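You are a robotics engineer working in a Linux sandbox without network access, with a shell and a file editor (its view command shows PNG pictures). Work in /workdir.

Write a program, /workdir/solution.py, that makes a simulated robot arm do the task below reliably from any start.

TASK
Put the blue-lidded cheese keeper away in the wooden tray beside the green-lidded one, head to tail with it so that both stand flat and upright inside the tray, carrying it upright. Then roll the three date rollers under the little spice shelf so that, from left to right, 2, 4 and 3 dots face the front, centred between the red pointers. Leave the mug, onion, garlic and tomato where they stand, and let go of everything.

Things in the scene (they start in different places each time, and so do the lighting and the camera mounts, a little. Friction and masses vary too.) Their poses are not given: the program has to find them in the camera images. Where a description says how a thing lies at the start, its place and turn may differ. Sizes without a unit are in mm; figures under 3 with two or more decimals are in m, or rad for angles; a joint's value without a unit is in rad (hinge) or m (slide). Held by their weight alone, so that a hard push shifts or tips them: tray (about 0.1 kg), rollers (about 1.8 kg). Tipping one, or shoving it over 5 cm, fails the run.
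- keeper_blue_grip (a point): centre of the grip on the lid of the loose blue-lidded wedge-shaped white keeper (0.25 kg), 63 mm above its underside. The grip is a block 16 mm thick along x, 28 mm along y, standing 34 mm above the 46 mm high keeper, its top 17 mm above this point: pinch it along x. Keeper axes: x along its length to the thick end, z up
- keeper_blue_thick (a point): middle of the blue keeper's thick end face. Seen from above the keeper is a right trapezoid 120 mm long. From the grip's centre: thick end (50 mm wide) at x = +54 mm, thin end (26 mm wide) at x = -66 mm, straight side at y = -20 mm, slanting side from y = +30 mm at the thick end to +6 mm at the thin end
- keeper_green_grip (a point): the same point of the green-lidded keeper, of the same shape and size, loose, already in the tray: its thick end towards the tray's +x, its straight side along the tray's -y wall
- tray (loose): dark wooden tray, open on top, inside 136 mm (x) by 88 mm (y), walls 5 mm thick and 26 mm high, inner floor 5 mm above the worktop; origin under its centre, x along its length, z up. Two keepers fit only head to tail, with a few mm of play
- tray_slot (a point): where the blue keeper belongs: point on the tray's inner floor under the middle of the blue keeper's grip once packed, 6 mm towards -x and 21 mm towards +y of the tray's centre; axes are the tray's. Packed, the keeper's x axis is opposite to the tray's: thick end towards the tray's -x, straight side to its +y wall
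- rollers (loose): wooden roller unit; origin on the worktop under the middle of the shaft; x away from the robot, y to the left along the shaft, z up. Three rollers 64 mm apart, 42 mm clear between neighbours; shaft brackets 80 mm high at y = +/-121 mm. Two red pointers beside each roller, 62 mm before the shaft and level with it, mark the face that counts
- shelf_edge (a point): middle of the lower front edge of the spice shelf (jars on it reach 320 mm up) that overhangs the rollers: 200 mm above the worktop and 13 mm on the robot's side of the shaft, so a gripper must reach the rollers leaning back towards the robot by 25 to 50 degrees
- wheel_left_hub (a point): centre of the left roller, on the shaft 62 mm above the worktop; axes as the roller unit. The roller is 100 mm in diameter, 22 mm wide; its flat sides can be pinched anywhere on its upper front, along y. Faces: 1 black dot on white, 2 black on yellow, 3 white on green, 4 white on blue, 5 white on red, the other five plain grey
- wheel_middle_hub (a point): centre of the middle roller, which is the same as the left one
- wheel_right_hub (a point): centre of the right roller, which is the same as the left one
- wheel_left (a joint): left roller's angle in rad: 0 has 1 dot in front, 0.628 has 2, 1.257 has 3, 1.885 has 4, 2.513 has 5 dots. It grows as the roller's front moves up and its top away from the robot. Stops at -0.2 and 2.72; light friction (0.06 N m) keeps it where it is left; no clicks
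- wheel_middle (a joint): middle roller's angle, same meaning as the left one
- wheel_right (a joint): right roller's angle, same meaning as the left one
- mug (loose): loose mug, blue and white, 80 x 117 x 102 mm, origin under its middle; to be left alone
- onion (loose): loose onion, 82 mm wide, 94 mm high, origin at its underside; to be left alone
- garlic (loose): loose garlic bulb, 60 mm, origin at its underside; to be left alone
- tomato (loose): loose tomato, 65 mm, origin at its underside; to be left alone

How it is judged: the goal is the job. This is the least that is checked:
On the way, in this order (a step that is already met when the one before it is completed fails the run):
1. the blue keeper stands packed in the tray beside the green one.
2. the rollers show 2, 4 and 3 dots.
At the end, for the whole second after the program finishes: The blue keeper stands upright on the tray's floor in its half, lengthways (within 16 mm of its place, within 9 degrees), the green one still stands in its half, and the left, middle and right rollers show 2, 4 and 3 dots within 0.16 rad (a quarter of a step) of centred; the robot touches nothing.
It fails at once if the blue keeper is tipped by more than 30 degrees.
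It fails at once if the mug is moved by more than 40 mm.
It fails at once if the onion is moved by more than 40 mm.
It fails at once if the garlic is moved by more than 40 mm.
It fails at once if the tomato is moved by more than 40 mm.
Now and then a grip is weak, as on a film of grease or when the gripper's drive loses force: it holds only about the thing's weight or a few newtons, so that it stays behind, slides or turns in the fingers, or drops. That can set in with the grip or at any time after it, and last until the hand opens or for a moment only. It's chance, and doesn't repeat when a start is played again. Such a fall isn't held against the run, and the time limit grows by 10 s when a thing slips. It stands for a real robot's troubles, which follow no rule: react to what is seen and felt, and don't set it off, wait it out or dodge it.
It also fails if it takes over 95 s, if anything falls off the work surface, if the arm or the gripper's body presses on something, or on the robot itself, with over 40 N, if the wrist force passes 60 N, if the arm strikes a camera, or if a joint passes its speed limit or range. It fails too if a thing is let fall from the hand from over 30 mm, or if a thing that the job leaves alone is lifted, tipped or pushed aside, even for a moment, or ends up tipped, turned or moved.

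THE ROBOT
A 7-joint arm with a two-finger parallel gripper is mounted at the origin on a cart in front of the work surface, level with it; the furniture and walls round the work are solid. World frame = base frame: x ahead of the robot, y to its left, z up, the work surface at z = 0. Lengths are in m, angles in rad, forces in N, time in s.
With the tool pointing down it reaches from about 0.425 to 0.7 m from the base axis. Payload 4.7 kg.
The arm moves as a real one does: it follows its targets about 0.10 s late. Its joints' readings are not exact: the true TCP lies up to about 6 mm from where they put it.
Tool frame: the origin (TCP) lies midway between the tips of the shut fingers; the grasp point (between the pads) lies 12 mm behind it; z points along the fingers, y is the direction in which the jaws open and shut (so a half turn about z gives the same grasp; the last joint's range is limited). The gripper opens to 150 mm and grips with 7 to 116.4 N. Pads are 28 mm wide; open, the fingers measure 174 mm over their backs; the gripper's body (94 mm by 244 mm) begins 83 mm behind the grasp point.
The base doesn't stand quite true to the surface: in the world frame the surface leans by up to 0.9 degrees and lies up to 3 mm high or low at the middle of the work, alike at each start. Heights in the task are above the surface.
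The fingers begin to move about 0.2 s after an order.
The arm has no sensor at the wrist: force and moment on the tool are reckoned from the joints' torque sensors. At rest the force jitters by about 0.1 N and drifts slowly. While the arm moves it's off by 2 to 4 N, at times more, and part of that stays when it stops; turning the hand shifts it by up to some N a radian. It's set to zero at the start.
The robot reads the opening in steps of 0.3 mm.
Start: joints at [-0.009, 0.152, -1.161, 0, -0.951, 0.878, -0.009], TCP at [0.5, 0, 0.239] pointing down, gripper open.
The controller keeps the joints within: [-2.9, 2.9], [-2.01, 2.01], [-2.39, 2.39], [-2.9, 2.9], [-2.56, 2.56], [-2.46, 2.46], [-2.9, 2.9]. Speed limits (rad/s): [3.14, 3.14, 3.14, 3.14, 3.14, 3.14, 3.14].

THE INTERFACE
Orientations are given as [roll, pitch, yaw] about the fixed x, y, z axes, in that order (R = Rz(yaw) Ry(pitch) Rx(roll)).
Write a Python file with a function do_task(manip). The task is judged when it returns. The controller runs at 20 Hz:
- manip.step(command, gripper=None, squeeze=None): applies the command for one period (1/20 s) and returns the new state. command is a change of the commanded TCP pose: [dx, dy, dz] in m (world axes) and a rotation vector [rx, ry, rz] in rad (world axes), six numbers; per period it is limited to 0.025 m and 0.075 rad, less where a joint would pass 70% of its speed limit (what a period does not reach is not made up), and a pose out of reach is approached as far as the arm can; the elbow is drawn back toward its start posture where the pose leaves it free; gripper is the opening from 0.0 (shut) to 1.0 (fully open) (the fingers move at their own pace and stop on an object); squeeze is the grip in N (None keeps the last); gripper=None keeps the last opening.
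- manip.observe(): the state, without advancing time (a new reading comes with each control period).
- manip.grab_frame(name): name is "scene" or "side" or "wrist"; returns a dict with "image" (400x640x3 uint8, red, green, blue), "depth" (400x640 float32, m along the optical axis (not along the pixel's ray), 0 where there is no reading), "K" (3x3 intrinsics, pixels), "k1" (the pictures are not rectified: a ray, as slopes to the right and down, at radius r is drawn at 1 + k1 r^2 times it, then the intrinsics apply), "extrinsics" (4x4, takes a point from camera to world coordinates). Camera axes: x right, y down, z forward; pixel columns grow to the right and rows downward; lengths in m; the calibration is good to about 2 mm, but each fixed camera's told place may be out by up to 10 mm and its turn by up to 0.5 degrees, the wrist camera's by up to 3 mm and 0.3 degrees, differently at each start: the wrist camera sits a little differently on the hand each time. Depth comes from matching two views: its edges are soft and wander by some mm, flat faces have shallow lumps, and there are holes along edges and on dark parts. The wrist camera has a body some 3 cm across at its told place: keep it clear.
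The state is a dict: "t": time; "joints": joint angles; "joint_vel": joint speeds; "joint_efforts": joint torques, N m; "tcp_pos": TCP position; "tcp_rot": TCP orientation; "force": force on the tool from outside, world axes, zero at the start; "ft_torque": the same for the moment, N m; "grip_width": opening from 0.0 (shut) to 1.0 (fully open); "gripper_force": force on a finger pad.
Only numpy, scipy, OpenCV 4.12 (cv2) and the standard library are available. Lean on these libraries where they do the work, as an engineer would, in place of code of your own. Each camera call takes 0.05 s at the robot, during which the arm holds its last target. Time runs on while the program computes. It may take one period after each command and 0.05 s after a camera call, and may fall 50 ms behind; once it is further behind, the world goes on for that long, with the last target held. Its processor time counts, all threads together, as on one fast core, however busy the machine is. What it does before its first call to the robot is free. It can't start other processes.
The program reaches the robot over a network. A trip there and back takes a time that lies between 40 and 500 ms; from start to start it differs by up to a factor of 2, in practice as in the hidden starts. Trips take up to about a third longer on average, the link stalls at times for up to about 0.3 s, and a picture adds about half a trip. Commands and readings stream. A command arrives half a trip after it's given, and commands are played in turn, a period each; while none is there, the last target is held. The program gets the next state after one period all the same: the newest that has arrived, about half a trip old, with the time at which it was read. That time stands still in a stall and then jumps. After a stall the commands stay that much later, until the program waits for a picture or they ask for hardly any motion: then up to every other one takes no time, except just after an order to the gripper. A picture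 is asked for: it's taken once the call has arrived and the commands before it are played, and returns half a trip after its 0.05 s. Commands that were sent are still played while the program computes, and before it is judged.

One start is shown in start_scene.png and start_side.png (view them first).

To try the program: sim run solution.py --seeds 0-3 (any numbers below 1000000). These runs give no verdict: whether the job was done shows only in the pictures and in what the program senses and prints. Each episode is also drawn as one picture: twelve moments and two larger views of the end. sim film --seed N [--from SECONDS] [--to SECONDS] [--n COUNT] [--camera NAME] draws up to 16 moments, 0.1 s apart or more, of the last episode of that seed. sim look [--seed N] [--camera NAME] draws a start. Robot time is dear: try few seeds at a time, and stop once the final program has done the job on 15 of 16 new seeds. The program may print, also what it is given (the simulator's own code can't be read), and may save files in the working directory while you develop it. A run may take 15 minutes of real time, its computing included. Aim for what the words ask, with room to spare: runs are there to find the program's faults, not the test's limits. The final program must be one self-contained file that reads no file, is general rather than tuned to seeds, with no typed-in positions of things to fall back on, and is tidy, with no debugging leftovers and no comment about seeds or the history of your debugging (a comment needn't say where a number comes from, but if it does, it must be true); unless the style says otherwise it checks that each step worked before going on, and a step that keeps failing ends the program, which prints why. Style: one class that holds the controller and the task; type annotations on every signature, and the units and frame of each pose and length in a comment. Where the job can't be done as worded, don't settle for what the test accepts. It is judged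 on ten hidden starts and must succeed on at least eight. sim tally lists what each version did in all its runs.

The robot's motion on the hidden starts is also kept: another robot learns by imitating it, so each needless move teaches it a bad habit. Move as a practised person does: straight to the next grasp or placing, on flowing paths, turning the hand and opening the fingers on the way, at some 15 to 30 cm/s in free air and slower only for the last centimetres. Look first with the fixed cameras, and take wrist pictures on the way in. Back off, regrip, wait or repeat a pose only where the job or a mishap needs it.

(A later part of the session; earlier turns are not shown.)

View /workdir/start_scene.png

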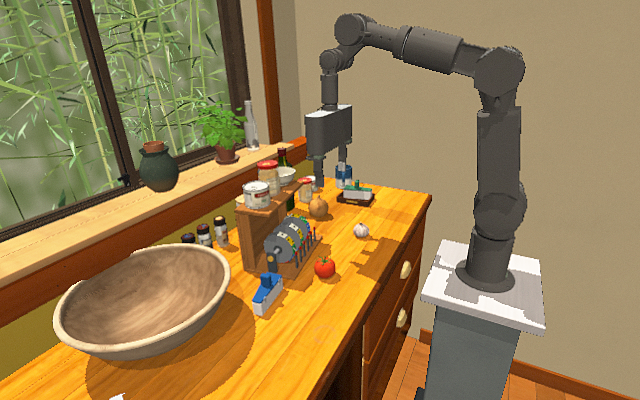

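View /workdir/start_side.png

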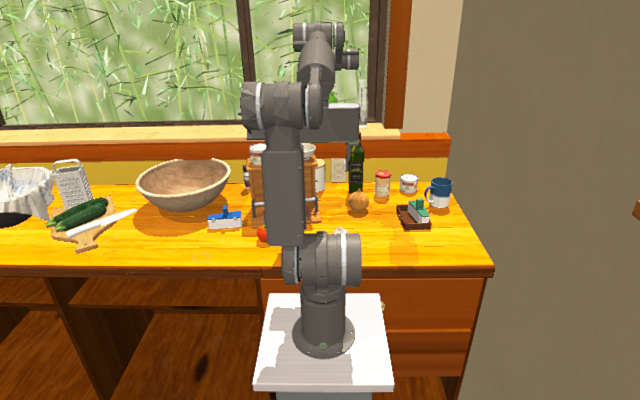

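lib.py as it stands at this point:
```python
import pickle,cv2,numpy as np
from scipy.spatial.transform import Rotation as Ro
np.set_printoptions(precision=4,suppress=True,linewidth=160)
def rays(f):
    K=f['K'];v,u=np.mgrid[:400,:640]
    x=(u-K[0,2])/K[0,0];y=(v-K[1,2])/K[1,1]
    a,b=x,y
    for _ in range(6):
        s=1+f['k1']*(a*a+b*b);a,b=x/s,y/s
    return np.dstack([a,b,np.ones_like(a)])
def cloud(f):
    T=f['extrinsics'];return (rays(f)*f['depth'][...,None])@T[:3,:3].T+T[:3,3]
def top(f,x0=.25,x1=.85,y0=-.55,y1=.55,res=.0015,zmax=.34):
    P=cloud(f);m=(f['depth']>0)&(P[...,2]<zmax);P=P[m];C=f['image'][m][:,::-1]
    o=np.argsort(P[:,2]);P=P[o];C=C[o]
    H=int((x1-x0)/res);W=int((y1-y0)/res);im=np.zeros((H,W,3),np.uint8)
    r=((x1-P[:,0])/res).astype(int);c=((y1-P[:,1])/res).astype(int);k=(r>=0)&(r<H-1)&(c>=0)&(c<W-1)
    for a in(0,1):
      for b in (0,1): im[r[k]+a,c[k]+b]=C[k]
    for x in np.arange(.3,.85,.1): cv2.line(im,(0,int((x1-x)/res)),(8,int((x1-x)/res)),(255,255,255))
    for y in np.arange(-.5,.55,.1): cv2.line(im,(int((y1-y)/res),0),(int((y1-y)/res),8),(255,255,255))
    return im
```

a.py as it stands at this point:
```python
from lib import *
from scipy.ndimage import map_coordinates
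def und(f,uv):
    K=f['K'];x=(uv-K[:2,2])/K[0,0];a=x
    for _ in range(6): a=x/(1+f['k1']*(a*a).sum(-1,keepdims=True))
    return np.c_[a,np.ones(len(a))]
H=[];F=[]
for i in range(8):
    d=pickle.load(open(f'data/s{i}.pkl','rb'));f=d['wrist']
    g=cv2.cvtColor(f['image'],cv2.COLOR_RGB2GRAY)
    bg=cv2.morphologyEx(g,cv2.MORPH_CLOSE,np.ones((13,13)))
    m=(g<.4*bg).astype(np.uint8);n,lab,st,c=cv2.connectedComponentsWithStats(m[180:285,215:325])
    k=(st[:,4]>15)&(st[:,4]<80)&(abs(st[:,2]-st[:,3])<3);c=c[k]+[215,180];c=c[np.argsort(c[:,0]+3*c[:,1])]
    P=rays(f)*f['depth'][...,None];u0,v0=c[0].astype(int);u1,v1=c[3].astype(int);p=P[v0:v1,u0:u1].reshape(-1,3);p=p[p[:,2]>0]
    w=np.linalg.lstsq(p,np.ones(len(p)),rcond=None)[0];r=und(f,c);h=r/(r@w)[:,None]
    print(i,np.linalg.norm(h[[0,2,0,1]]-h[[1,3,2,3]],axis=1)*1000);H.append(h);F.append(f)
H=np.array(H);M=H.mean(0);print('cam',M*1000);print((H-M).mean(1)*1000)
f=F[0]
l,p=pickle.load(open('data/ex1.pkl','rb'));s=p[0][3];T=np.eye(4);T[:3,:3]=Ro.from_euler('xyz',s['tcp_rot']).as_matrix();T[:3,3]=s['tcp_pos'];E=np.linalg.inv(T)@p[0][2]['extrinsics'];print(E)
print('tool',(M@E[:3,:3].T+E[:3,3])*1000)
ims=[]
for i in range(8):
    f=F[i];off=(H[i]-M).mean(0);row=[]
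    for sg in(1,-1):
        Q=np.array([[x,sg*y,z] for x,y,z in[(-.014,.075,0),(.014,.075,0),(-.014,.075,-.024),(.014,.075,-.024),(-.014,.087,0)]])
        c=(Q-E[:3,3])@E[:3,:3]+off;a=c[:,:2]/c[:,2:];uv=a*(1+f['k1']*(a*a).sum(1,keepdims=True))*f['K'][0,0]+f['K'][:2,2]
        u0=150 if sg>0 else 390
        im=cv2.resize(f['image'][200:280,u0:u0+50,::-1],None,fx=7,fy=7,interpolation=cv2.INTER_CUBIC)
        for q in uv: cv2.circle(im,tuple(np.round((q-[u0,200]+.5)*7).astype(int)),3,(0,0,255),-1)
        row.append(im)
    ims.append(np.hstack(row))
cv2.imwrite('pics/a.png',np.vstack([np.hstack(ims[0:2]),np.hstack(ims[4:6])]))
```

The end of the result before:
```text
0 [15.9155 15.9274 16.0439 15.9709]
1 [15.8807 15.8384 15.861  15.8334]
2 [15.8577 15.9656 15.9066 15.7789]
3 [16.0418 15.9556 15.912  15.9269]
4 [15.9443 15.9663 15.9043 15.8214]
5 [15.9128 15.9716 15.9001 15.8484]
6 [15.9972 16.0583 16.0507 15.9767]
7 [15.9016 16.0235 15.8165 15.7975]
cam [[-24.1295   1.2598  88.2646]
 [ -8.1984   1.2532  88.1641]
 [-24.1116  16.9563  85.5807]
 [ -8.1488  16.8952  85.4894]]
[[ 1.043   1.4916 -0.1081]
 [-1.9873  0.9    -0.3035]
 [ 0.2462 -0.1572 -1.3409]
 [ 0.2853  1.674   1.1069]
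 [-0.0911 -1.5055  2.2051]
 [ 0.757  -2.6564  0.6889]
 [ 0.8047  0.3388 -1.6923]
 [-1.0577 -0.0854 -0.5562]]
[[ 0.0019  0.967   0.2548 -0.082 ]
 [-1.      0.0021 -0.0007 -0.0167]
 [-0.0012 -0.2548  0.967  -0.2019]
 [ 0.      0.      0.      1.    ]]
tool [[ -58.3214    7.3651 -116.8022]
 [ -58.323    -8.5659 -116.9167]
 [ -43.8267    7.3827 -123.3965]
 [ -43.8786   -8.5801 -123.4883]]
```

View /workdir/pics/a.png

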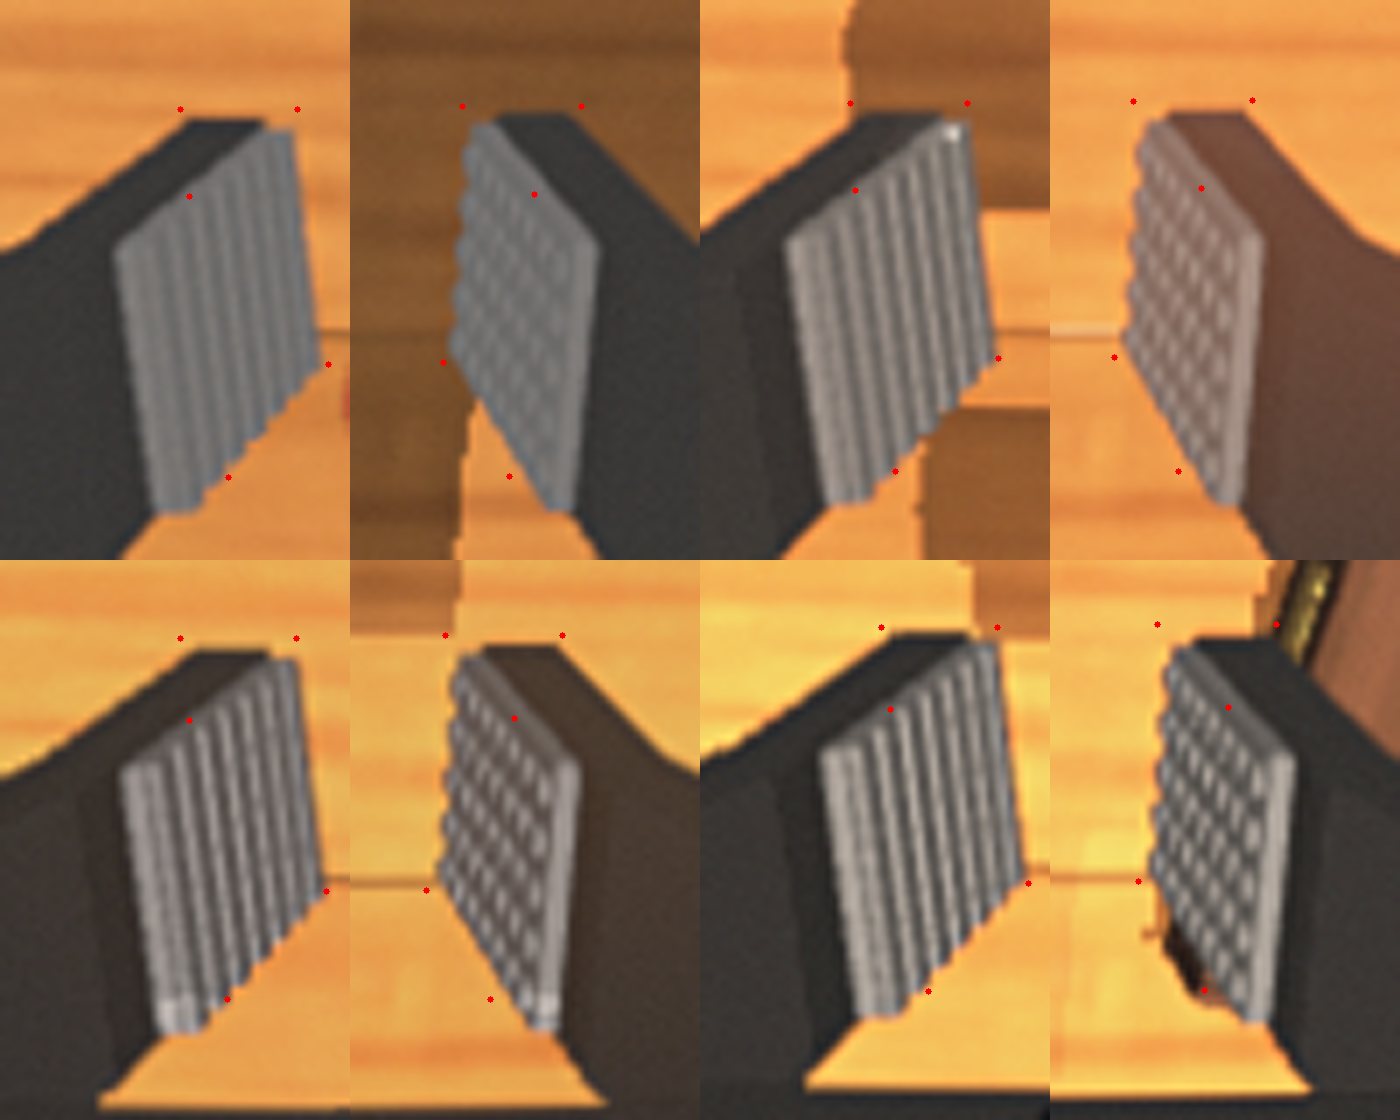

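```bash
cd /workdir; cat > solution.py <<'E'
"""Pack the blue cheese keeper into the tray, then set the date rollers to 2, 4 and 3.

Lengths are in m, angles in rad, forces in N and times in s. A pose is a 4x4 matrix that takes
points from a thing's own frame to the world frame, unless its comment names another frame.

Things are found roughly with the fixed cameras, then exactly with the wrist camera, by fitting
their known shapes to the outlines of their colours. The depth picture gives the worktop's plane.
"""
from itertools import product
from typing import Any, Callable, Optional, Sequence

import cv2
import numpy as np
from scipy.interpolate import BSpline
from scipy.ndimage import uniform_filter1d
from scipy.optimize import least_squares
from scipy.spatial.transform import Rotation

Array = np.ndarray
View = dict[str, Any]  # a camera frame, with what Task.look adds to it


def pose(x: float = 0.0, y: float = 0.0, z: float = 0.0,
         yaw: float = 0.0, pitch: float = 0.0, roll: float = 0.0) -> Array:
    """Pose from a place (m) and the turn Rz(yaw) Ry(pitch) Rx(roll) (rad), in any one frame."""
    matrix = np.eye(4)
    matrix[:3, :3] = Rotation.from_euler("xyz", [roll, pitch, yaw]).as_matrix()
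    matrix[:3, 3] = x, y, z
    return matrix


def apply(transform: Array, points: Array) -> Array:
    """Points (m) taken through a 4x4 transform."""
    return points @ transform[:3, :3].T + transform[:3, 3]


def box(x: Sequence[float], y: Sequence[float], z: Sequence[float]) -> Array:
    """All points (m) with the given coordinates: a box's corners, if there are two of each."""
    return np.array(list(product(x, y, z)))


def yaw_of(transform: Array) -> float:
    """Heading (rad) of a pose's x axis."""
    return float(np.arctan2(transform[1, 0], transform[0, 0]))


inv = np.linalg.inv

# The robot.
PERIOD = 0.05  # s
STROKE = 0.150  # m, full opening of the jaws
DOWN = pose(pitch=np.pi)  # tool pointing down, with the camera on the +x side
START = pose(0.5, 0.0, 0.239) @ DOWN  # world: the controller's first TCP target
TIP = pose(z=0.012)  # TCP in the frame of the grasp point
SPEED, SLOW_SPEED, ACCELERATION = 0.28, 0.05, 0.8  # m/s, m/s, m/s^2
TURN_LENGTH = 0.23  # m of path that one rad of turning counts as
BRACKET_HOLES = np.array([[-0.0588, 0.008, -0.1169], [-0.0588, -0.008, -0.1169],  # m, tool frame
                          [-0.0443, 0.008, -0.1234], [-0.0443, -0.008, -0.1234]])
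HAND = np.vstack([  # m, tool frame: points on the fingers, body, camera and wrist
    box((-0.014, 0.014), (-0.04, 0.04), (0.0, -0.05)),
    box((-0.047, 0.047), np.linspace(-0.122, 0.122, 5), (-0.095, -0.15, -0.2)),
    box((-0.063,), (-0.015, 0.015), (-0.114,)),
    box((-0.098,), (-0.033, 0.0), (-0.186, -0.218)),
    box((-0.05, 0.05), (-0.05, 0.05), (-0.26,))])
WORKSPACE = np.array([[0.25, -0.6], [0.78, 0.6]])  # m, world: x and y limits of the search

# Keepers (m, keeper frame: origin on the underside, below the middle of the grip).
KEEPER_PLAN = np.array([[0.054, -0.020], [0.054, 0.030], [-0.066, 0.006], [-0.066, -0.020]])
LID_TOP, LID_THICKNESS, GRIP_HEIGHT, GRIP_THICKNESS = 0.046, 0.005, 0.063, 0.016
LID = np.array([[x, y, z] for x, y in KEEPER_PLAN for z in (LID_TOP - LID_THICKNESS, LID_TOP)])
KEEPER_BODY = np.array([[x, y, z] for x, y in KEEPER_PLAN for z in (0.0, LID_TOP)])
GRIP = box((-0.007, 0.007), (-0.013, 0.013), (LID_TOP, 0.079))  # less its rounded edges
GRASP = pose(z=GRIP_HEIGHT + 0.002, yaw=np.pi / 2) @ DOWN @ TIP  # TCP in the keeper frame
KEEPER_OPENING, KEEPER_SQUEEZE = 0.045, 35.0  # m, N
CARRY_HEIGHT = 0.095  # m, the keeper's underside above the worktop

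# Tray (m, tray frame).
TRAY = box((-0.073, 0.073), (-0.049, 0.049), (0.0, 0.026))
TRAY_INSIDE = np.array([0.068, 0.044])  # half length and half width
TRAY_FLOOR = 0.005
GREEN_SLOT = pose(0.006, -0.021, TRAY_FLOOR)
BLUE_SLOT = pose(-0.006, 0.021, TRAY_FLOOR, np.pi)

# Rollers (m, frame of the roller unit), listed left, middle, right.
ROLLER_NAMES = ("left", "middle", "right")
ROLLER_Y = np.array([0.064, 0.0, -0.064])
SHAFT_HEIGHT, ROLLER_RADIUS, ROLLER_WIDTH = 0.062, 0.050, 0.022
FACE_STEP = np.pi / 5  # rad
ROLLER_GOALS = FACE_STEP * (np.array([2, 4, 3]) - 1)  # rad
FACE_COLOURS = ("yellow", "green", "blue", "red")  # the faces with 2, 3, 4 and 5 dots
FACE = box((-0.0515, -0.0495), (-0.010, 0.010), (-0.0138, 0.0138))  # from the hub, when in front
POINTERS = [box((-0.065, -0.059), (y - 0.003, y + 0.003), (0.059, 0.065))
            for y in np.add.outer(ROLLER_Y, (-0.018, 0.018)).ravel()]
SHELF_MIDDLE = 0.040  # x of the middle of the shelf board
UNIT_BOXES = np.array([[[-0.015, -0.14, 0.0], [0.10, 0.14, 0.32]],  # round the shelf and its jars
                       [[-0.066, -0.13, 0.0], [0.05, 0.13, 0.113]]])  # round the rollers
LEAN = np.radians(42)  # of the hand towards the robot
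PINCH_RADIUS = 0.040  # grasp point from the shaft
ARC_MIDDLE, ARC_LONGEST = np.radians(47), np.radians(62)  # grasp point above the front
ARC_GAIN = 0.88  # rad of roller for a rad of arc: the pads creep as they swivel on its sides
ROLLER_OPENING, ROLLER_SQUEEZE = 0.046, 10.0  # m, N
ROLLER_TOLERANCE = 0.07  # rad

COLOURS = {  # OpenCV hue from, hue to, least saturation, least value
    "blue": (100, 128, 70, 30), "green": (52, 92, 50, 25),
    "yellow": (22, 34, 110, 50), "red": (172, 4, 130, 45)}
TRIES = 4


# ---------------------------------------------------------------- pictures

def slopes(view: View, pixels: Array) -> Array:
    """Rays of pixels (column, row), as slopes to the right and down in the camera frame."""
    drawn = (pixels - view["K"][:2, 2]) / np.diag(view["K"])[:2]
    ray = drawn
    for _ in range(4):
        ray = drawn / (1 + view["k1"] * np.sum(ray * ray, axis=-1, keepdims=True))
    return ray


def project(view: View, points: Array) -> Array:
    """Rays to world points (m), as slopes in the camera frame."""
    local = apply(view["world_to_camera"], points)
    return local[:, :2] / local[:, 2:]


def silhouette(view: View, points: Array) -> Array:
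    """Mask of the pixels covered by the convex hull of world points (m)."""
    ray = project(view, points)
    drawn = ray * (1 + view["k1"] * np.sum(ray * ray, axis=1, keepdims=True))
    pixels = np.round(drawn * np.diag(view["K"])[:2] + view["K"][:2, 2]).astype(np.int32)
    return cv2.fillConvexPoly(np.zeros(view["depth"].shape, np.uint8), cv2.convexHull(pixels), 1) > 0


def grow(mask: Array, pixels: int) -> Array:
    """A mask widened all round."""
    return cv2.dilate(mask.astype(np.uint8), np.ones((2 * pixels + 1,) * 2, np.uint8)) > 0


def colour_mask(view: View, colour: str) -> Array:
    """Mask of the pixels that have one of COLOURS."""
    first, last, saturation, value = COLOURS[colour]
    spans = [(first, last)] if first < last else [(first, 180), (0, last)]
    return sum(cv2.inRange(view["hsv"], (a, saturation, value), (b, 255, 255)) for a, b in spans) > 0


def blobs(view: View, mask: Array, least: int) -> list[tuple[Array, Array]]:
    """Patches of at least so many pixels: each one's outline pixels and world points (m)."""
    found = []
    for contour in cv2.findContours(mask.astype(np.uint8), cv2.RETR_EXTERNAL, cv2.CHAIN_APPROX_NONE)[0]:
        if cv2.contourArea(contour) < least:
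            continue
        u, v, width, height = cv2.boundingRect(contour)
        window = np.s_[v:v + height, u:u + width]
        inside = cv2.drawContours(np.zeros((height, width), np.uint8), [contour], 0, 1, -1, offset=(-u, -v))
        points = view["points"][window][(inside > 0) & mask[window] & (view["depth"][window] > 0)]
        if len(points) >= least / 2:
            found.append((contour[:, 0], points))
    return found


def true_edges(view: View, outline: Array, hidden: Optional[Array] = None) -> Array:
    """Rays of the outline pixels that don't just border the hand, the picture or `hidden`."""
    hidden = view["hidden"] if hidden is None else hidden | view["hidden"]
    return slopes(view, outline[~hidden[outline[:, 1], outline[:, 0]]].astype(float))


def in_workspace(points: Array) -> Array:
    """Which world points (m) lie over the part of the worktop that is searched."""
    return np.all((points[..., :2] > WORKSPACE[0]) & (points[..., :2] < WORKSPACE[1]), axis=-1)


def fit_worktop(points: Array) -> Array:
    """Pose of the worktop, close to the world frame, from world points (m)."""
    points = points[in_workspace(points) & (np.abs(points[:, 2]) < 0.035)].astype(float)
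    if len(points) < 200:
        raise RuntimeError("the worktop is not in view")
    design = np.c_[points[:, :2], np.ones(len(points))]
    plane = np.array([0.0, 0.0, np.median(points[:, 2])])
    for band in (0.012, 0.006, 0.003, 0.0025):
        near = np.abs(design @ plane - points[:, 2]) < band
        plane = np.linalg.lstsq(design[near], points[near, 2], rcond=None)[0]
    return pose(z=plane[2], pitch=-np.arctan(plane[0]), roll=np.arctan(plane[1]))


def fit_outlines(view: View, groups: Sequence[tuple[Array, Sequence[int]]],
                 model: Callable[[Array], Array], guess: Sequence[float],
                 spread: Sequence[float]) -> tuple[Array, float]:
    """Fit a model made of convex parts to outlines; give its parameters and the share that fits.

    `model` turns parameters into world corners (m), shaped (parts, 8, 3). Each group holds the
    rays of an outline and the parts that it surrounds. `spread` is how far `guess` may be out.
    """
    focal = view["K"][0, 0]
    rays = np.vstack([outline for outline, _ in groups])
    if len(rays) < 12:
        return np.array(guess), 0.0
    # The last parameter is how many pixels the outlines lie inside the true edges.
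    guess, spread = np.append(guess, 0.6), np.append(spread, 0.1)

    def corners(scaled: Array) -> Array:
        return project(view, model((guess + scaled * spread)[:-1]).reshape(-1, 3))

    def outside(ray: Array, start: Array, end: Array) -> Array:
        edge, offset = end - start, ray - start
        cross = offset[..., 0] * edge[..., 1] - offset[..., 1] * edge[..., 0]
        return focal * cross / (np.linalg.norm(edge, axis=-1) + 1e-12)

    def nearest_edges(seen: Array) -> Array:
        matches = []
        for outline, parts in groups:
            best, match = np.full(len(outline), np.inf), np.zeros((len(outline), 2), int)
            for part in parts:
                hull = cv2.convexHull(seen[8 * part:8 * part + 8].astype(np.float32), returnPoints=False)
                edges = 8 * part + np.c_[hull, np.roll(hull, -1)]
                distances = outside(outline[:, None], seen[edges[:, 0]], seen[edges[:, 1]])
                nearer = distances.max(axis=1) < best
                best[nearer] = distances.max(axis=1)[nearer]
                match[nearer] = edges[distances.argmax(axis=1)][nearer]
            matches.append(match)
        return np.vstack(matches)

    def misfit(scaled: Array, edges: Array) -> Array:
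        seen = corners(scaled)
        return outside(rays, seen[edges[:, 0]], seen[edges[:, 1]]) + guess[-1] + scaled[-1] * spread[-1]

    def residuals(scaled: Array, edges: Array, weights: Array) -> Array:
        return np.append(weights * misfit(scaled, edges), scaled)

    scaled = np.zeros(len(guess))
    for scale in (12.0, 6.0, 3.0, 2.0, 1.2, 0.8, 0.8):  # pixels beyond which a point counts less
        edges = nearest_edges(corners(scaled))
        weights = 1 / np.hypot(1, misfit(scaled, edges) / scale)
        scaled = least_squares(residuals, scaled, args=(edges, weights), max_nfev=2).x
    share = np.mean(np.abs(misfit(scaled, nearest_edges(corners(scaled)))) < 1.3)
    return (guess + scaled * spread)[:-1], float(share)


def camera_shift(view: View, camera: Array) -> Array:
    """How far (m, tool frame) the wrist camera sits from its told pose `camera` (tool frame).

    The four holes in the bracket on the hand serve as marks. Zero if they can't be made out.
    """
    grey = cv2.cvtColor(view["image"], cv2.COLOR_RGB2GRAY)
    dark = grey < 0.5 * cv2.morphologyEx(grey, cv2.MORPH_CLOSE, np.ones((13, 13), np.uint8))
    _, _, stats, centres = cv2.connectedComponentsWithStats(dark.astype(np.uint8))
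    round_spots = (stats[:, 4] > 15) & (stats[:, 2:4].max(axis=1) < 11) & (stats[:, 2:4].min(axis=1) > 3)
    spots = slopes(view, centres[round_spots])

    def gaps(shift: Array) -> Array:
        local = apply(inv(camera), BRACKET_HOLES - shift)
        offsets = spots[None] - (local[:, :2] / local[:, 2:])[:, None]
        return offsets[np.arange(4), np.linalg.norm(offsets, axis=2).argmin(axis=1)].ravel() * view["K"][0, 0]

    if len(spots) >= 4:
        fit = least_squares(gaps, np.zeros(3), x_scale=0.001)
        if np.abs(fit.fun).max() < 1.0 and np.abs(fit.x).max() < 0.005:
            return fit.x
    return np.zeros(3)


# ---------------------------------------------------------------- things

def find_keeper(view: View, colour: str, base: float, near: Optional[Array] = None) -> Optional[Array]:
    """Pose of the upright keeper with that lid, `base` (m) above the worktop, or None.

    Only lids within 80 mm of the pose `near` count, if it is given.
    """
    def placed(p: Array) -> Array:
        return view["worktop"] @ pose(p[0], p[1], base + p[3], p[2])

    best, best_share = None, 0.7
    for outline, points in blobs(view, colour_mask(view, colour), 40):
        points = apply(inv(view["worktop"]), points)
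        middle = np.median(points, axis=0)
        if not in_workspace(middle) or abs(middle[2] - base - LID_TOP) > 0.03:
            continue
        if near is not None and np.linalg.norm(middle[:2] - near[:2, 3]) > 0.08:
            continue
        plan = points[:, :2] - middle[:2]
        axis = np.linalg.eigh(plan.T @ plan)[1][:, 1]
        if not 0.07 < np.ptp(np.percentile(plan @ axis, (2, 98))) < 0.16:
            continue
        for sign in (1, -1):
            guess = [middle[0], middle[1], np.arctan2(sign * axis[1], sign * axis[0]), 0.0]
            fitted, share = fit_outlines(
                view, [(true_edges(view, outline), (0, 1))], lambda p: apply(placed(p), np.array([LID, GRIP])),
                guess, [0.03, 0.03, 0.5, 0.0003])
            if share > best_share:
                best, best_share = placed(fitted), share
    return best


def find_held_keeper(view: View) -> Optional[Array]:
    """Pose of the blue keeper in the tool frame, or None if it isn't in the fingers."""
    expected = view["tcp"] @ inv(GRASP)
    patches = [(outline, points) for outline, points in blobs(view, colour_mask(view, "blue"), 30)
               if np.all(np.abs(np.median(apply(inv(expected), points), axis=0) - (0, 0, 0.035))
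                         < (0.075, 0.05, 0.035))]
    if not patches:
        return None
    # The jaws fix its place along x. It can sink in them, and swivel about x: depth shows both.
    inner = ~grow(~colour_mask(view, "blue"), 4) & ~view["hidden"] & (view["depth"] > 0)
    lid = apply(inv(expected), view["points"][inner])
    lid = lid[np.all(np.abs(lid - (0, 0, 0.035)) < (0.075, 0.05, 0.035), axis=1) & (np.abs(lid[:, 0]) > 0.025)]
    if len(lid) < 50:
        return None
    slope, height = np.polyfit(lid[:, 1], lid[:, 2], 1)

    def held(p: Array) -> Array:
        return pose(p[0], p[1], height + slope * p[1], p[2], roll=np.arctan(slope)) @ pose(z=-LID_TOP)

    fitted, share = fit_outlines(
        view, [(true_edges(view, np.vstack([outline for outline, _ in patches])), (0, 1))],
        lambda p: apply(expected @ held(p), np.array([LID, GRIP])), [0.0, 0.0, 0.0], [0.0003, 0.01, 0.002])
    return inv(GRASP) @ held(fitted) if share > 0.5 else None


def find_tray(view: View, green: Array, blue: Array) -> Optional[Array]:
    """Pose of the tray, or None, given the poses of the keepers, which hide part of it."""
    guess = green @ inv(GREEN_SLOT)
    keepers = np.any([silhouette(view, apply(keeper, part))
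                      for keeper in (green, blue) for part in (KEEPER_BODY, GRIP)], axis=0)
    shape = silhouette(view, apply(guess, TRAY))
    around, core = grow(shape, 9), ~grow(~shape, 9)
    # The worktop is yellower than the tray, in light and in shadow.
    image = cv2.blur(view["image"], (3, 3)).astype(np.float32)
    yellow = (image[..., 1] - image[..., 2]) / (image[..., 1] + image[..., 2] + 1)
    free = ~view["hidden"] & ~grow(keepers, 2)
    inner, outer = yellow[shape & free], yellow[around & ~shape & free]
    if min(len(inner), len(outer)) < 50:
        return None
    mask = around & ((yellow < (np.median(inner) + np.median(outer)) / 2) | core | ~free)
    outline = max((outline for outline, _ in blobs(view, mask, 40)), key=len)
    fitted, share = fit_outlines(
        view, [(true_edges(view, outline, grow(~free | ~around, 1)), (0,))],
        lambda p: apply(guess @ pose(p[0], p[1], 0.0, p[2]), TRAY[None]), [0.0, 0.0, 0.0], [0.005, 0.003, 0.03])
    return guess @ pose(fitted[0], fitted[1], 0.0, fitted[2]) if share > 0.5 else None


def free_slot(tray: Array, green: Array) -> Array:
    """Pose of the packed blue keeper: midway between the tray's wall and the green keeper."""
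    local = inv(tray) @ green
    slant = apply(local, KEEPER_BODY[[2, 4]])
    turn = yaw_of(local) / 2
    blue = pose(BLUE_SLOT[0, 3], 0.0, TRAY_FLOOR, np.pi + turn)
    corners = apply(blue, KEEPER_BODY[::2])
    highest = TRAY_INSIDE[1] - corners[:, 1].max()
    lowest = np.max(np.polyval(np.polyfit(slant[:, 0], slant[:, 1], 1), corners[:, 0]) - corners[:, 1])
    return tray @ pose(y=(lowest + highest) / 2) @ blue


def find_shelf(view: View) -> Optional[Array]:
    """Rough pose of the roller unit, from its shelf board in a fixed camera's view, or None."""
    points = apply(inv(view["worktop"]), view["points"][view["depth"] > 0])
    plan = points[in_workspace(points) & (np.abs(points[:, 2] - 0.206) < 0.014), :2]
    cell = 0.004  # m
    index = ((plan - WORKSPACE[0]) / cell).astype(int)
    grid = np.zeros(np.ceil(np.ptp(WORKSPACE, axis=0) / cell).astype(int) + 1, bool)
    grid[index[:, 0], index[:, 1]] = True
    labels = cv2.connectedComponents(grow(grid, 2).astype(np.uint8))[1][index[:, 0], index[:, 1]]
    if len(labels) < 100:
        return None
    board = plan[labels == np.bincount(labels).argmax()]

    def spans(yaw: float) -> Array:
        return np.percentile(board @ pose(yaw=yaw)[:2, :2], (1.5, 98.5), axis=0)

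    yaw = min(np.radians(np.arange(-45, 46)), key=lambda yaw: np.ptp(spans(yaw)[:, 0]))
    if not 0.2 < np.ptp(spans(yaw)[:, 1]) < 0.32:
        return None
    x, y = spans(yaw).mean(axis=0)
    return view["worktop"] @ pose(yaw=yaw) @ pose(x - SHELF_MIDDLE, y)


def read_rollers(view: View, unit: Array, spread: float) -> tuple[Array, Array]:
    """Pose of the roller unit, and the rollers' angles (rad; NaN where none is seen).

    `unit` is its pose so far, which may be out by `spread` (m).
    """
    level = inv(view["worktop"]) @ unit
    unit = view["worktop"] @ pose(level[0, 3], level[1, 3], 0.0, yaw_of(level))
    patches = []  # face, roller, outline, middle (m, unit frame, from the hub)
    for face, colour in enumerate(FACE_COLOURS):
        for outline, points in blobs(view, colour_mask(view, colour), 12):
            middle = np.median(apply(inv(unit), points), axis=0) - (0, 0, SHAFT_HEIGHT)
            roller = int(np.abs(ROLLER_Y - middle[1]).argmin())
            middle[1] -= ROLLER_Y[roller]
            if abs(np.hypot(middle[0], middle[2]) - 0.052) < 0.022 + spread and middle[2] > -0.035 \
                    and abs(middle[1]) < 0.032:
                patches.append((face, roller, outline, middle))
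    angles = np.full(3, np.nan)
    for roller in range(3):
        faces = [(len(outline), np.arctan2(middle[2], -middle[0]) + (face + 1) * FACE_STEP)
                 for face, owner, outline, middle in patches
                 if owner == roller and FACE_COLOURS[face] != "red" and len(true_edges(view, outline)) > 20]
        if faces:
            angles[roller] = max(faces)[1]
    seen = np.isfinite(angles)
    if not seen.any():
        return unit, angles
    groups = []
    for face, roller, outline, _ in patches:
        parts = [4 * roller + face] if seen[roller] else []
        if FACE_COLOURS[face] == "red":
            parts += range(12, 18)
        if parts:
            groups.append((true_edges(view, outline), parts))

    def model(p: Array) -> Array:
        turns = np.subtract.outer(p[4:], FACE_STEP * np.arange(1, 5)).ravel()
        faces = FACE @ Rotation.from_euler("y", -turns).as_matrix()
        faces += np.c_[np.zeros(12), np.repeat(ROLLER_Y, 4), np.full(12, SHAFT_HEIGHT)][:, None]
        return apply(unit @ pose(*p[:4]), np.vstack([faces, POINTERS]))

    side = np.median([middle[1] for face, _, _, middle in patches if FACE_COLOURS[face] != "red"])
    fitted, share = fit_outlines(view, groups, model, [0.0, side, 0.0, 0.0, *np.nan_to_num(angles)],
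                                 [spread, 0.01, 0.0003, 5 * spread, 0.5, 0.5, 0.5])
    if share < 0.6:
        return unit, np.full(3, np.nan)
    return unit @ pose(*fitted[:4]), np.where(seen, fitted[4:], np.nan)


# ---------------------------------------------------------------- paths

def to_vector(tcp: Array) -> Array:
    """A TCP pose as x, y, z (m, world), yaw, pitch and roll (rad) away from pointing down.

    The yaw is taken within half a turn of the arm's bearing, which keeps the last joint in range.
    """
    roll, pitch, yaw = Rotation.from_matrix((tcp @ DOWN)[:3, :3]).as_euler("xyz")
    bearing = np.arctan2(tcp[1, 3], tcp[0, 3])
    return np.array([*tcp[:3, 3], bearing + (yaw - bearing + np.pi) % (2 * np.pi) - np.pi, pitch, roll])


def to_pose(vector: Array) -> Array:
    """The reverse of to_vector."""
    return pose(*vector) @ DOWN


def curve(poses: Sequence[Array], count: int) -> Array:
    """Pose vectors along a curve from the first TCP pose to the last that rounds off the others."""
    degree = min(2, len(poses) - 1)
    knots = np.r_[np.zeros(degree), np.linspace(0, 1, len(poses) - degree + 1), np.ones(degree)]
    return BSpline(knots, [to_vector(tcp) for tcp in poses], degree)(np.linspace(0, 1, count))


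def timed(path: Array, speed: float, slow_end: float) -> Array:
    """Pose vectors, one a period, along `path` at up to `speed` (m/s), slowly for its last `slow_end` (m)."""
    moves = np.diff(path, axis=0) * np.repeat([1.0, TURN_LENGTH], 3)
    lengths = np.maximum(np.linalg.norm(moves[:, :3], axis=1), np.linalg.norm(moves[:, 3:], axis=1)) + 1e-9
    along = np.r_[0.0, np.cumsum(lengths)]
    bend = np.linalg.norm(np.diff(moves[:, :3] / lengths[:, None], axis=0), axis=1) / lengths[1:]
    limit = np.r_[0.0, np.minimum(speed, np.sqrt(ACCELERATION / (bend + 1e-9))), 0.0]
    limit = np.where(along > along[-1] - slow_end, np.minimum(limit, SLOW_SPEED), limit)
    speeds = np.sqrt(np.min(limit ** 2 + 2 * ACCELERATION * np.abs(along[:, None] - along), axis=1))
    times = np.r_[0.0, np.cumsum(2 * lengths / (speeds[1:] + speeds[:-1]))]
    ticks = PERIOD * np.arange(0, np.ceil(times[-1] / PERIOD) + 2)
    reached = uniform_filter1d(np.interp(ticks, times, along), 3, mode="nearest")
    return np.column_stack([np.interp(reached, along, column) for column in path.T])


def clearance(path: Array, unit: Array, points: Array) -> float:
    """Least distance (m) from the roller unit of tool-frame points (m) moved along a path."""
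    turns = Rotation.from_euler("ZYX", path[:, 3:]).as_matrix() @ DOWN[:3, :3]
    swept = apply(inv(unit), (points @ turns.transpose(0, 2, 1) + path[:, None, :3]).reshape(-1, 3))
    beyond = np.maximum(UNIT_BOXES[:, :1] - swept, swept - UNIT_BOXES[:, 1:])
    return float((np.linalg.norm(np.maximum(beyond, 0), axis=2) + np.minimum(beyond.max(axis=2), 0)).min())


def round_shelf(before: Sequence[Array], after: Sequence[Array], unit: Array, points: Array) -> list[Array]:
    """TCP poses `before` and `after`, joined by the least detour that keeps `points` off the unit."""
    first, last = to_vector(before[-1]), to_vector(after[0])
    ends = min(clearance(curve(part, 8) if len(part) > 1 else to_vector(part[0])[None], unit, points)
               for part in (before, after))
    routes = []
    for back, turned in product(np.arange(0.0, 0.19, 0.02), (0.5, 0.25, 0.75)):
        vias = []
        for share, turn in ((0.25, turned - 0.25), (0.75, turned + 0.25)):
            via = first + (last - first) * np.repeat([share, turn], 3)
            via[:3] -= back * unit[:3, 0]
            vias.append(to_pose(via))
        route = [*before, *vias, *after]
        routes.append((clearance(curve(route, 40), unit, points), route))
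        if routes[-1][0] > min(0.03, ends - 0.004):
            return route
    room, route = max(routes, key=lambda entry: entry[0])
    if room < min(0.005, ends - 0.004):
        raise RuntimeError("there is no free way past the shelf")
    return route


def shifted(tcp: Array, up: float = 0.0, back: float = 0.0) -> Array:
    """A TCP pose moved (m) against the fingers' direction, and away from the camera's side."""
    return tcp @ pose(back, 0.0, -up)


def pinch(unit: Array, roller: int, elevation: float) -> Array:
    """TCP pose that pinches a roller, `elevation` (rad) above its front."""
    return unit @ pose(-PINCH_RADIUS * np.cos(elevation), ROLLER_Y[roller],
                       SHAFT_HEIGHT + PINCH_RADIUS * np.sin(elevation), pitch=-LEAN) @ DOWN @ TIP


def off_rim(unit: Array, tcp: Array) -> Array:
    """A TCP pose drawn back along the fingers until their tips can pass the rollers."""
    shaft = apply(inv(tcp) @ unit, np.array([0.0, 0.0, SHAFT_HEIGHT]))
    return shifted(tcp, up=ROLLER_RADIUS + 0.014 - shaft[2])


def arc_for(turn: float) -> Array:
    """Elevations (rad) of a stroke that turns a roller by `turn` (rad), or an equal part of it."""
    arc = turn / ARC_GAIN
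    arc /= max(1.0, np.ceil(abs(arc) / ARC_LONGEST))
    return ARC_MIDDLE + arc * np.linspace(-0.5, 0.5, 40)


# ---------------------------------------------------------------- the robot at work

class Task:
    """Drives the arm and does the job."""

    def __init__(self, manip: Any) -> None:
        self.manip = manip
        self.state = manip.observe()
        self.target = START  # world: the commanded TCP pose
        self.rays: dict[str, Array] = {}  # for each camera, its pixels' rays at a depth of 1 m
        self.camera: Optional[Array] = None  # tool frame: the wrist camera's told pose
        self.camera_shift = np.zeros(3)  # m, tool frame: from its told place to its true one
        self.unit = np.eye(4)  # world: pose of the roller unit, once found
        self.green = np.eye(4)  # world: pose of the green keeper, once found

    # Control

    def tcp(self) -> Array:
        """The TCP pose as last read."""
        return pose(*self.state["tcp_pos"], *self.state["tcp_rot"][::-1])

    def opening(self) -> float:
        """The gap between the pads (m) as last read."""
        return self.state["grip_width"] * STROKE

    def step(self, target: Array, opening: Optional[float] = None, squeeze: Optional[float] = None) -> None:
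        """Command a TCP pose for one period, and perhaps an opening (m) and a squeeze (N)."""
        turn = Rotation.from_matrix(target[:3, :3] @ self.target[:3, :3].T).as_rotvec()
        self.state = self.manip.step(np.r_[target[:3, 3] - self.target[:3, 3], turn],
                                     gripper=None if opening is None else opening / STROKE, squeeze=squeeze)
        self.target = target

    def follow(self, path: Array, speed: float = SPEED, slow_end: float = 0.0,
               opening: Optional[float] = None, stop: Optional[Callable[[], bool]] = None) -> bool:
        """Follow pose vectors, setting the opening (m) on the way; False if `stop` cut it short."""
        for vector in timed(path, speed, slow_end):
            self.step(to_pose(vector), opening)
            opening = None
            if stop is not None and stop():
                return False
        return True

    def move(self, *poses: Array, **options: Any) -> bool:
        """Move to the last TCP pose, rounding off the others; the options are those of follow."""
        return self.follow(curve([self.target, *poses], 200), **options)

    def travel(self, before: Sequence[Array], after: Sequence[Array], carrying: bool = False,
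               **options: Any) -> bool:
        """Move by the TCP poses `before`, round the shelf, and by the TCP poses `after`."""
        points = np.vstack([HAND, apply(inv(GRASP), KEEPER_BODY)]) if carrying else HAND
        return self.move(*round_shelf([self.target, *before], after, self.unit, points)[1:], **options)

    def settle(self, within: float) -> None:
        """Let the arm catch up until the TCP is `within` (m) of its target, for at most 0.6 s."""
        for _ in range(12):
            if np.linalg.norm(self.state["tcp_pos"] - self.target[:3, 3]) < within:
                return
            self.step(self.target)

    def close(self, squeeze: float, thickness: float) -> bool:
        """Shut the fingers (squeeze in N); True if they stop on something that thick (m)."""
        self.step(self.target, 0.0, squeeze)
        widths = [self.opening()]
        for _ in range(40):
            self.step(self.target)
            widths.append(self.opening())
            if widths[-1] < thickness + 0.006 and np.ptp(widths[-3:]) < 0.0005:
                break
        return abs(widths[-1] - thickness) < 0.006

    def release(self, opening: float) -> None:
        """Start opening the fingers to `opening` (m), and wait until they have let go."""
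        free = min(self.opening() + 0.004, opening - 0.002)
        self.step(self.target, opening)
        for _ in range(30):
            if self.opening() > free:
                return
            self.step(self.target)
        raise RuntimeError("the fingers don't open")

    # Sight

    def look(self, name: str) -> View:
        """Take a picture, and add its world points (m), the worktop's pose and the hand's mask."""
        view = dict(self.manip.grab_frame(name))
        self.state = self.manip.observe()
        depth = view["depth"]
        if name not in self.rays:
            pixels = np.indices(depth.shape)[::-1].transpose(1, 2, 0)
            self.rays[name] = np.dstack([slopes(view, pixels), np.ones(depth.shape)]).astype(np.float32)
        local = self.rays[name] * depth[..., None]
        hidden = np.pad(np.zeros(np.subtract(depth.shape, 4), bool), 2, constant_values=True)
        if name == "wrist":
            if self.camera is None:
                self.camera = inv(self.tcp()) @ view["extrinsics"]
                self.camera_shift = camera_shift(view, self.camera)
            camera = pose(*self.camera_shift) @ self.camera
            view["tcp"] = view["extrinsics"] @ inv(self.camera)
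            view["extrinsics"] = view["tcp"] @ camera
            hand = (depth > 0) & (cv2.transform(local, camera[2:3]) < -0.005)
            hidden |= grow(hand, 5)
        points = cv2.transform(local, view["extrinsics"][:3])
        view.update(points=points, hidden=hidden, world_to_camera=inv(view["extrinsics"]),
                    worktop=fit_worktop(points[::5, ::5][depth[::5, ::5] > 0]),
                    hsv=cv2.cvtColor(view["image"], cv2.COLOR_RGB2HSV))
        return view

    def survey(self) -> Array:
        """Find the things roughly, from where the arm stands; gives the blue keeper's pose."""
        for _ in range(TRIES):
            views = [self.look("scene"), self.look("side")]
            found = {
                "spice shelf": find_shelf(views[0]),
                "green keeper": self.first_keeper(views[::-1], "green", TRAY_FLOOR),
                "blue keeper": self.first_keeper(views, "blue", 0.0)}
            missing = [name for name, where in found.items() if where is None]
            if not missing:
                self.unit, self.green, blue = found.values()
                self.look("wrist")
                return blue
        raise RuntimeError(f"can't find the {' or the '.join(missing)}")

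    @staticmethod
    def first_keeper(views: Sequence[View], colour: str, base: float) -> Optional[Array]:
        """Pose of a keeper `base` (m) above the worktop, from the first view that shows it."""
        found = (find_keeper(view, colour, base) for view in views)
        return next((keeper for keeper in found if keeper is not None), None)

    # The keeper

    def dropped(self) -> bool:
        """Whether the shut fingers have lost the keeper's grip."""
        return self.opening() < GRIP_THICKNESS - 0.005

    def pack_keeper(self, blue: Array) -> None:
        view_pose = shifted(blue @ GRASP, up=0.13, back=0.045)
        self.travel([], [view_pose], opening=KEEPER_OPENING)
        blue = find_keeper(self.look("wrist"), "blue", 0.0, blue)
        grasp = blue @ GRASP
        self.move(shifted(grasp, 0.07), shifted(grasp, 0.035), grasp, slow_end=0.008)
        print(self.close(KEEPER_SQUEEZE, GRIP_THICKNESS), self.opening())
        slot = self.green @ inv(GREEN_SLOT) @ BLUE_SLOT
        hover = shifted(slot @ GRASP, CARRY_HEIGHT - TRAY_FLOOR, 0.04)
        print(self.travel([shifted(grasp, CARRY_HEIGHT)], [hover], carrying=True, stop=self.dropped))
        view = self.look("wrist")
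        held = find_held_keeper(view)
        self.green = find_keeper(view, "green", TRAY_FLOOR, self.green)
        tray = find_tray(view, self.green, view["tcp"] @ held)
        slot = free_slot(tray, self.green)
        place = slot @ inv(held)
        self.move(shifted(place, 0.075), shifted(place, 0.05), place, slow_end=0.03)
        self.settle(0.001)
        self.release(KEEPER_OPENING)
        self.move(shifted(place, 0.05), shifted(place, 0.09, 0.05))
        self.look("wrist")

    # The rollers

    def reading_pose(self, roller: int) -> Array:
        """TCP pose before a roller from which the wrist camera sees all three."""
        return self.unit @ pose(-0.115, ROLLER_Y[roller], 0.115, pitch=-np.radians(36)) @ DOWN

    def set_rollers(self) -> None:
        self.travel([], [self.reading_pose(2)], opening=ROLLER_OPENING)
        self.unit, angles = read_rollers(self.look("wrist"), self.unit, 0.015)
        print(angles)
        if np.isnan(angles).any():
            return
        for roller in (2, 1, 0):
            arc = arc_for(ROLLER_GOALS[roller] - angles[roller])
            start = pinch(self.unit, roller, arc[0])
            self.move(off_rim(self.unit, start), start, slow_end=0.008)
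            self.settle(0.002)
            print(self.close(ROLLER_SQUEEZE, ROLLER_WIDTH), self.opening())
            self.follow(np.array([to_vector(pinch(self.unit, roller, a)) for a in arc]), speed=0.06)
            self.settle(0.001)
            self.release(ROLLER_OPENING)
            out = off_rim(self.unit, self.target)
            if roller:
                nxt = pinch(self.unit, roller - 1, arc_for(ROLLER_GOALS[roller - 1] - angles[roller - 1])[0])
                self.move(out, shifted(out, 0.01), off_rim(self.unit, nxt))
            else:
                self.move(out, self.reading_pose(0))
            unit, now = read_rollers(self.look("wrist"), self.unit, 0.001)
            print(roller, "arc", arc[-1] - arc[0], "gain", (now[roller] - angles[roller]) / (arc[-1] - arc[0]), now - ROLLER_GOALS, (inv(self.unit) @ unit)[:3, 3])

    def run(self) -> None:
        """Do the whole job."""
        self.pack_keeper(self.survey())
        self.set_rollers()


def do_task(manip: Any) -> None:
    """Do the job, or print why it had to stop."""
    try:
        Task(manip).run()
    except RuntimeError as reason:
        print(f"Stopped: {reason}")
E
cat > off.py <<'E'
from lib import *
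import importlib,time
import solution as S
class Fake:
    def __init__(s,state): s.s=state;s.f=None
    def observe(s): return s.s
    def grab_frame(s,n): return s.f
def mk(state):
    m=Fake(state);t=S.Task(m)
    def look(n,f): m.f=f;return t.look(n)
    return t,look
def ps(T,W=np.eye(4)):
    if T is None: return None
    T=np.linalg.inv(W)@T
    return np.r_[T[:3,3]*1000,Ro.from_matrix(T[:3,:3]).as_euler('ZYX',degrees=True)].round(1)
E
cat > a.py <<'E'
from off import *
for i in range(8):
    d=pickle.load(open(f'data/s{i}.pkl','rb'));t,look=mk(d['s'])
    for n in ['scene','side','wrist']:
        t0=time.time();v=look(n,d[n]);t1=time.time()
        b=S.find_keeper(v,'blue',0);g=S.find_keeper(v,'green',.005);t2=time.time()
        print(i,n,ps(b),ps(g),ps(S.find_shelf(v)) if n=='scene' else '',round(t1-t0,3),round(t2-t1,3),round(time.time()-t2,3))
    print(t.camera_shift*1000, 'tray',ps(S.find_tray(v,g,S.pose(0.4,.3)),g@S.inv(S.GREEN_SLOT)) if g is not None else None)
    u=S.find_shelf(look('scene',d['scene']));U,a=S.read_rollers(v,u,.015);print('   rollers',ps(U),a)
E
OMP_NUM_THREADS=1 python3 a.py
```

```text
0 scene [377.3 365.7   5.  -66.1   0.9   0.3] [ 534.9 -306.8   -1.6    7.5   -0.     1. ] [526.3 177.7   1.6 -21.    0.4   0.9] 0.031 0.053 0.04
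0 side [380.5 370.9  -7.5 -65.6   0.7   0.4] [ 543.1 -298.3  -12.3    6.6   -0.2    0.8]  0.024 0.046 0.0
0 wrist [379.  365.9   5.5 -65.7   0.8   0.1] [ 543.3 -307.7    1.3    6.5    0.1    0.7]  0.021 0.054 0.0
[-1.7406  1.6108  0.9112] tray [-0.4  0.1  0.   0.2  0.   0. ]
   rollers [526.3 177.7   2.6 -21.    0.5   0.6] [nan nan nan]
1 scene [ 539.4  338.    -0.4 -103.5    1.     0.1] [ 574.8 -291.5   -5.9   -1.3   -0.4    1. ] [588.2 103.9  -4.1 -21.   -0.    1. ] 0.015 0.052 0.026
1 side [ 540.   329.    -4.9 -101.9    0.5    0.1] [ 571.2 -301.9   -4.9   -2.9   -0.2    0.5]  0.013 0.056 0.0
1 wrist [ 530.5  330.9    6.2 -103.6    0.5   -0.4] None  0.023 0.032 0.0
[-1.3736 -1.534   0.2612] tray None
   rollers [588.3 103.8   4.  -21.    0.4   0.4] [nan nan nan]
2 scene [532.5 362.4   4.4 -58.    0.1   0.7] [ 555.8 -315.5    4.    -8.4   -0.4    0.5] [ 434.5 -510.    -3.6  -45.    -0.     0.7] 0.018 0.054 0.034
2 side [526.9 353.4   7.8 -60.6  -0.1   0.5] [ 543.  -314.6   11.4   -9.9   -0.5    0.2]  0.017 0.055 0.0
2 wrist [525.2 353.9   6.5 -58.2   0.7   0.1] [ 542.1 -316.5    4.2   -9.9    0.4    0.6]  0.023 0.066 0.001
[-0.0388  0.6922  1.0462] tray [-2.   0.6  0.   0.4  0.  -0. ]
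   rollers [ 434.5 -510.    -2.3  -45.     0.6    0.3] [nan nan nan]
3 scene [536.  232.1  -9.6 -87.1   1.1   0.4] [ 459.8 -386.1  -16.7    8.1   -0.5    1. ] [ 433.5 -563.4  -25.2   45.    -1.     0.5] 0.017 0.061 0.033
3 side None [ 466.4 -375.3    5.4    6.4   -0.8    0.8]  0.018 0.025 0.0
3 wrist [532.6 222.4   3.  -87.6   0.4  -0.2] [ 455.1 -392.9    4.5    5.7    0.1    0.4]  0.021 0.069 0.0
[-2.3271  0.8423 -0.4741] tray [ 0.7  0.2 -0.  -0.7  0.   0. ]
   rollers [ 433.6 -563.5   -1.2   45.    -0.1    0.4] [nan nan nan]
4 scene [368.2 368.8  10.1 -98.5   0.6  -0.1] None [558.9 121.    7.2 -18.    0.2   0.6] 0.018 0.044 0.039
4 side [374.3 364.3  -6.6 -98.    0.7  -0. ] [ 547.5 -294.6   -9.7   -2.6   -0.     0.7]  0.021 0.079 0.0
4 wrist None [ 543.4 -298.7    3.5   -3.8    0.3    0.5]  0.031 0.051 0.0
[ 0.4721  0.4305 -2.3297] tray [ 2.4  1.1 -0.   0.2  0.  -0. ]
   rollers [558.9 121.    2.8 -18.    0.4   0.4] [nan nan nan]
5 scene [426.5 395.2   8.3 -54.4   0.4   0.3] [ 427.6 -223.9    7.9  -12.4    0.1    0.5] [ 440.4 -505.1    0.4  -45.     0.4    0.3] 0.022 0.105 0.04
5 side [421.5 395.1   8.1 -54.8   0.3   0.8] [ 414.9 -223.4    5.5  -12.7   -0.4    0.8]  0.019 0.07 0.001
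5 wrist [416.8 388.4   5.4 -54.8   0.5   0.1] [ 412.8 -229.7    5.4  -13.3    0.3    0.4]  0.029 0.158 0.001
[ 1.9242  1.2778 -1.3712] tray [ 2.8  0.1  0.  -0.2  0.   0. ]
   rollers [ 440.4 -505.1   -1.8  -45.     0.5    0.2] [nan nan nan]
6 scene [431.6 389.   10.6 -61.2   0.4   0.7] [ 632.6 -198.2   10.    -2.4   -0.4    0.7] [533.2 182.2   8.9 -18.   -0.2   0.8] 0.019 0.066 0.029
6 side [430.4 384.8  13.3 -62.4   0.2   1. ] [ 624.9 -202.7   14.8   -5.3   -0.7    0.7]  0.015 0.046 0.0
6 wrist [418.3 379.7   4.6 -61.6   0.6   0. ] [ 617.5 -209.9    2.7   -4.7    0.3    0.6]  0.022 0.05 0.0
[-0.2206  1.3896  2.1187] tray [-2.1  0.5 -0.  -0.   0.   0. ]
   rollers [542.9 197.3   2.3  -2.1   0.3   0.6] [   nan 1.5434 0.9514]
7 scene [432.6 394.1  -0.6 -67.2   0.7   0.4] [ 544.5 -367.9   -6.3    9.9   -0.3    0.8] [590.9 208.7  -2.9  -9.    0.    0.8] 0.016 0.049 0.031
7 side [438.4 402.4   3.8 -67.    0.4   0.5] None  0.016 0.029 0.0
7 wrist [432.5 386.8   5.6 -67.5   0.5  -0.2] [ 546.  -369.6    4.2    9.4    0.3    0.5]  0.022 0.059 0.0
[-0.2646 -0.5685  0.3925] tray [-2.1  0.7 -0.  -0.2  0.   0. ]
   rollers [590.9 208.7   3.4  -9.    0.4   0.4] [nan nan nan]
```

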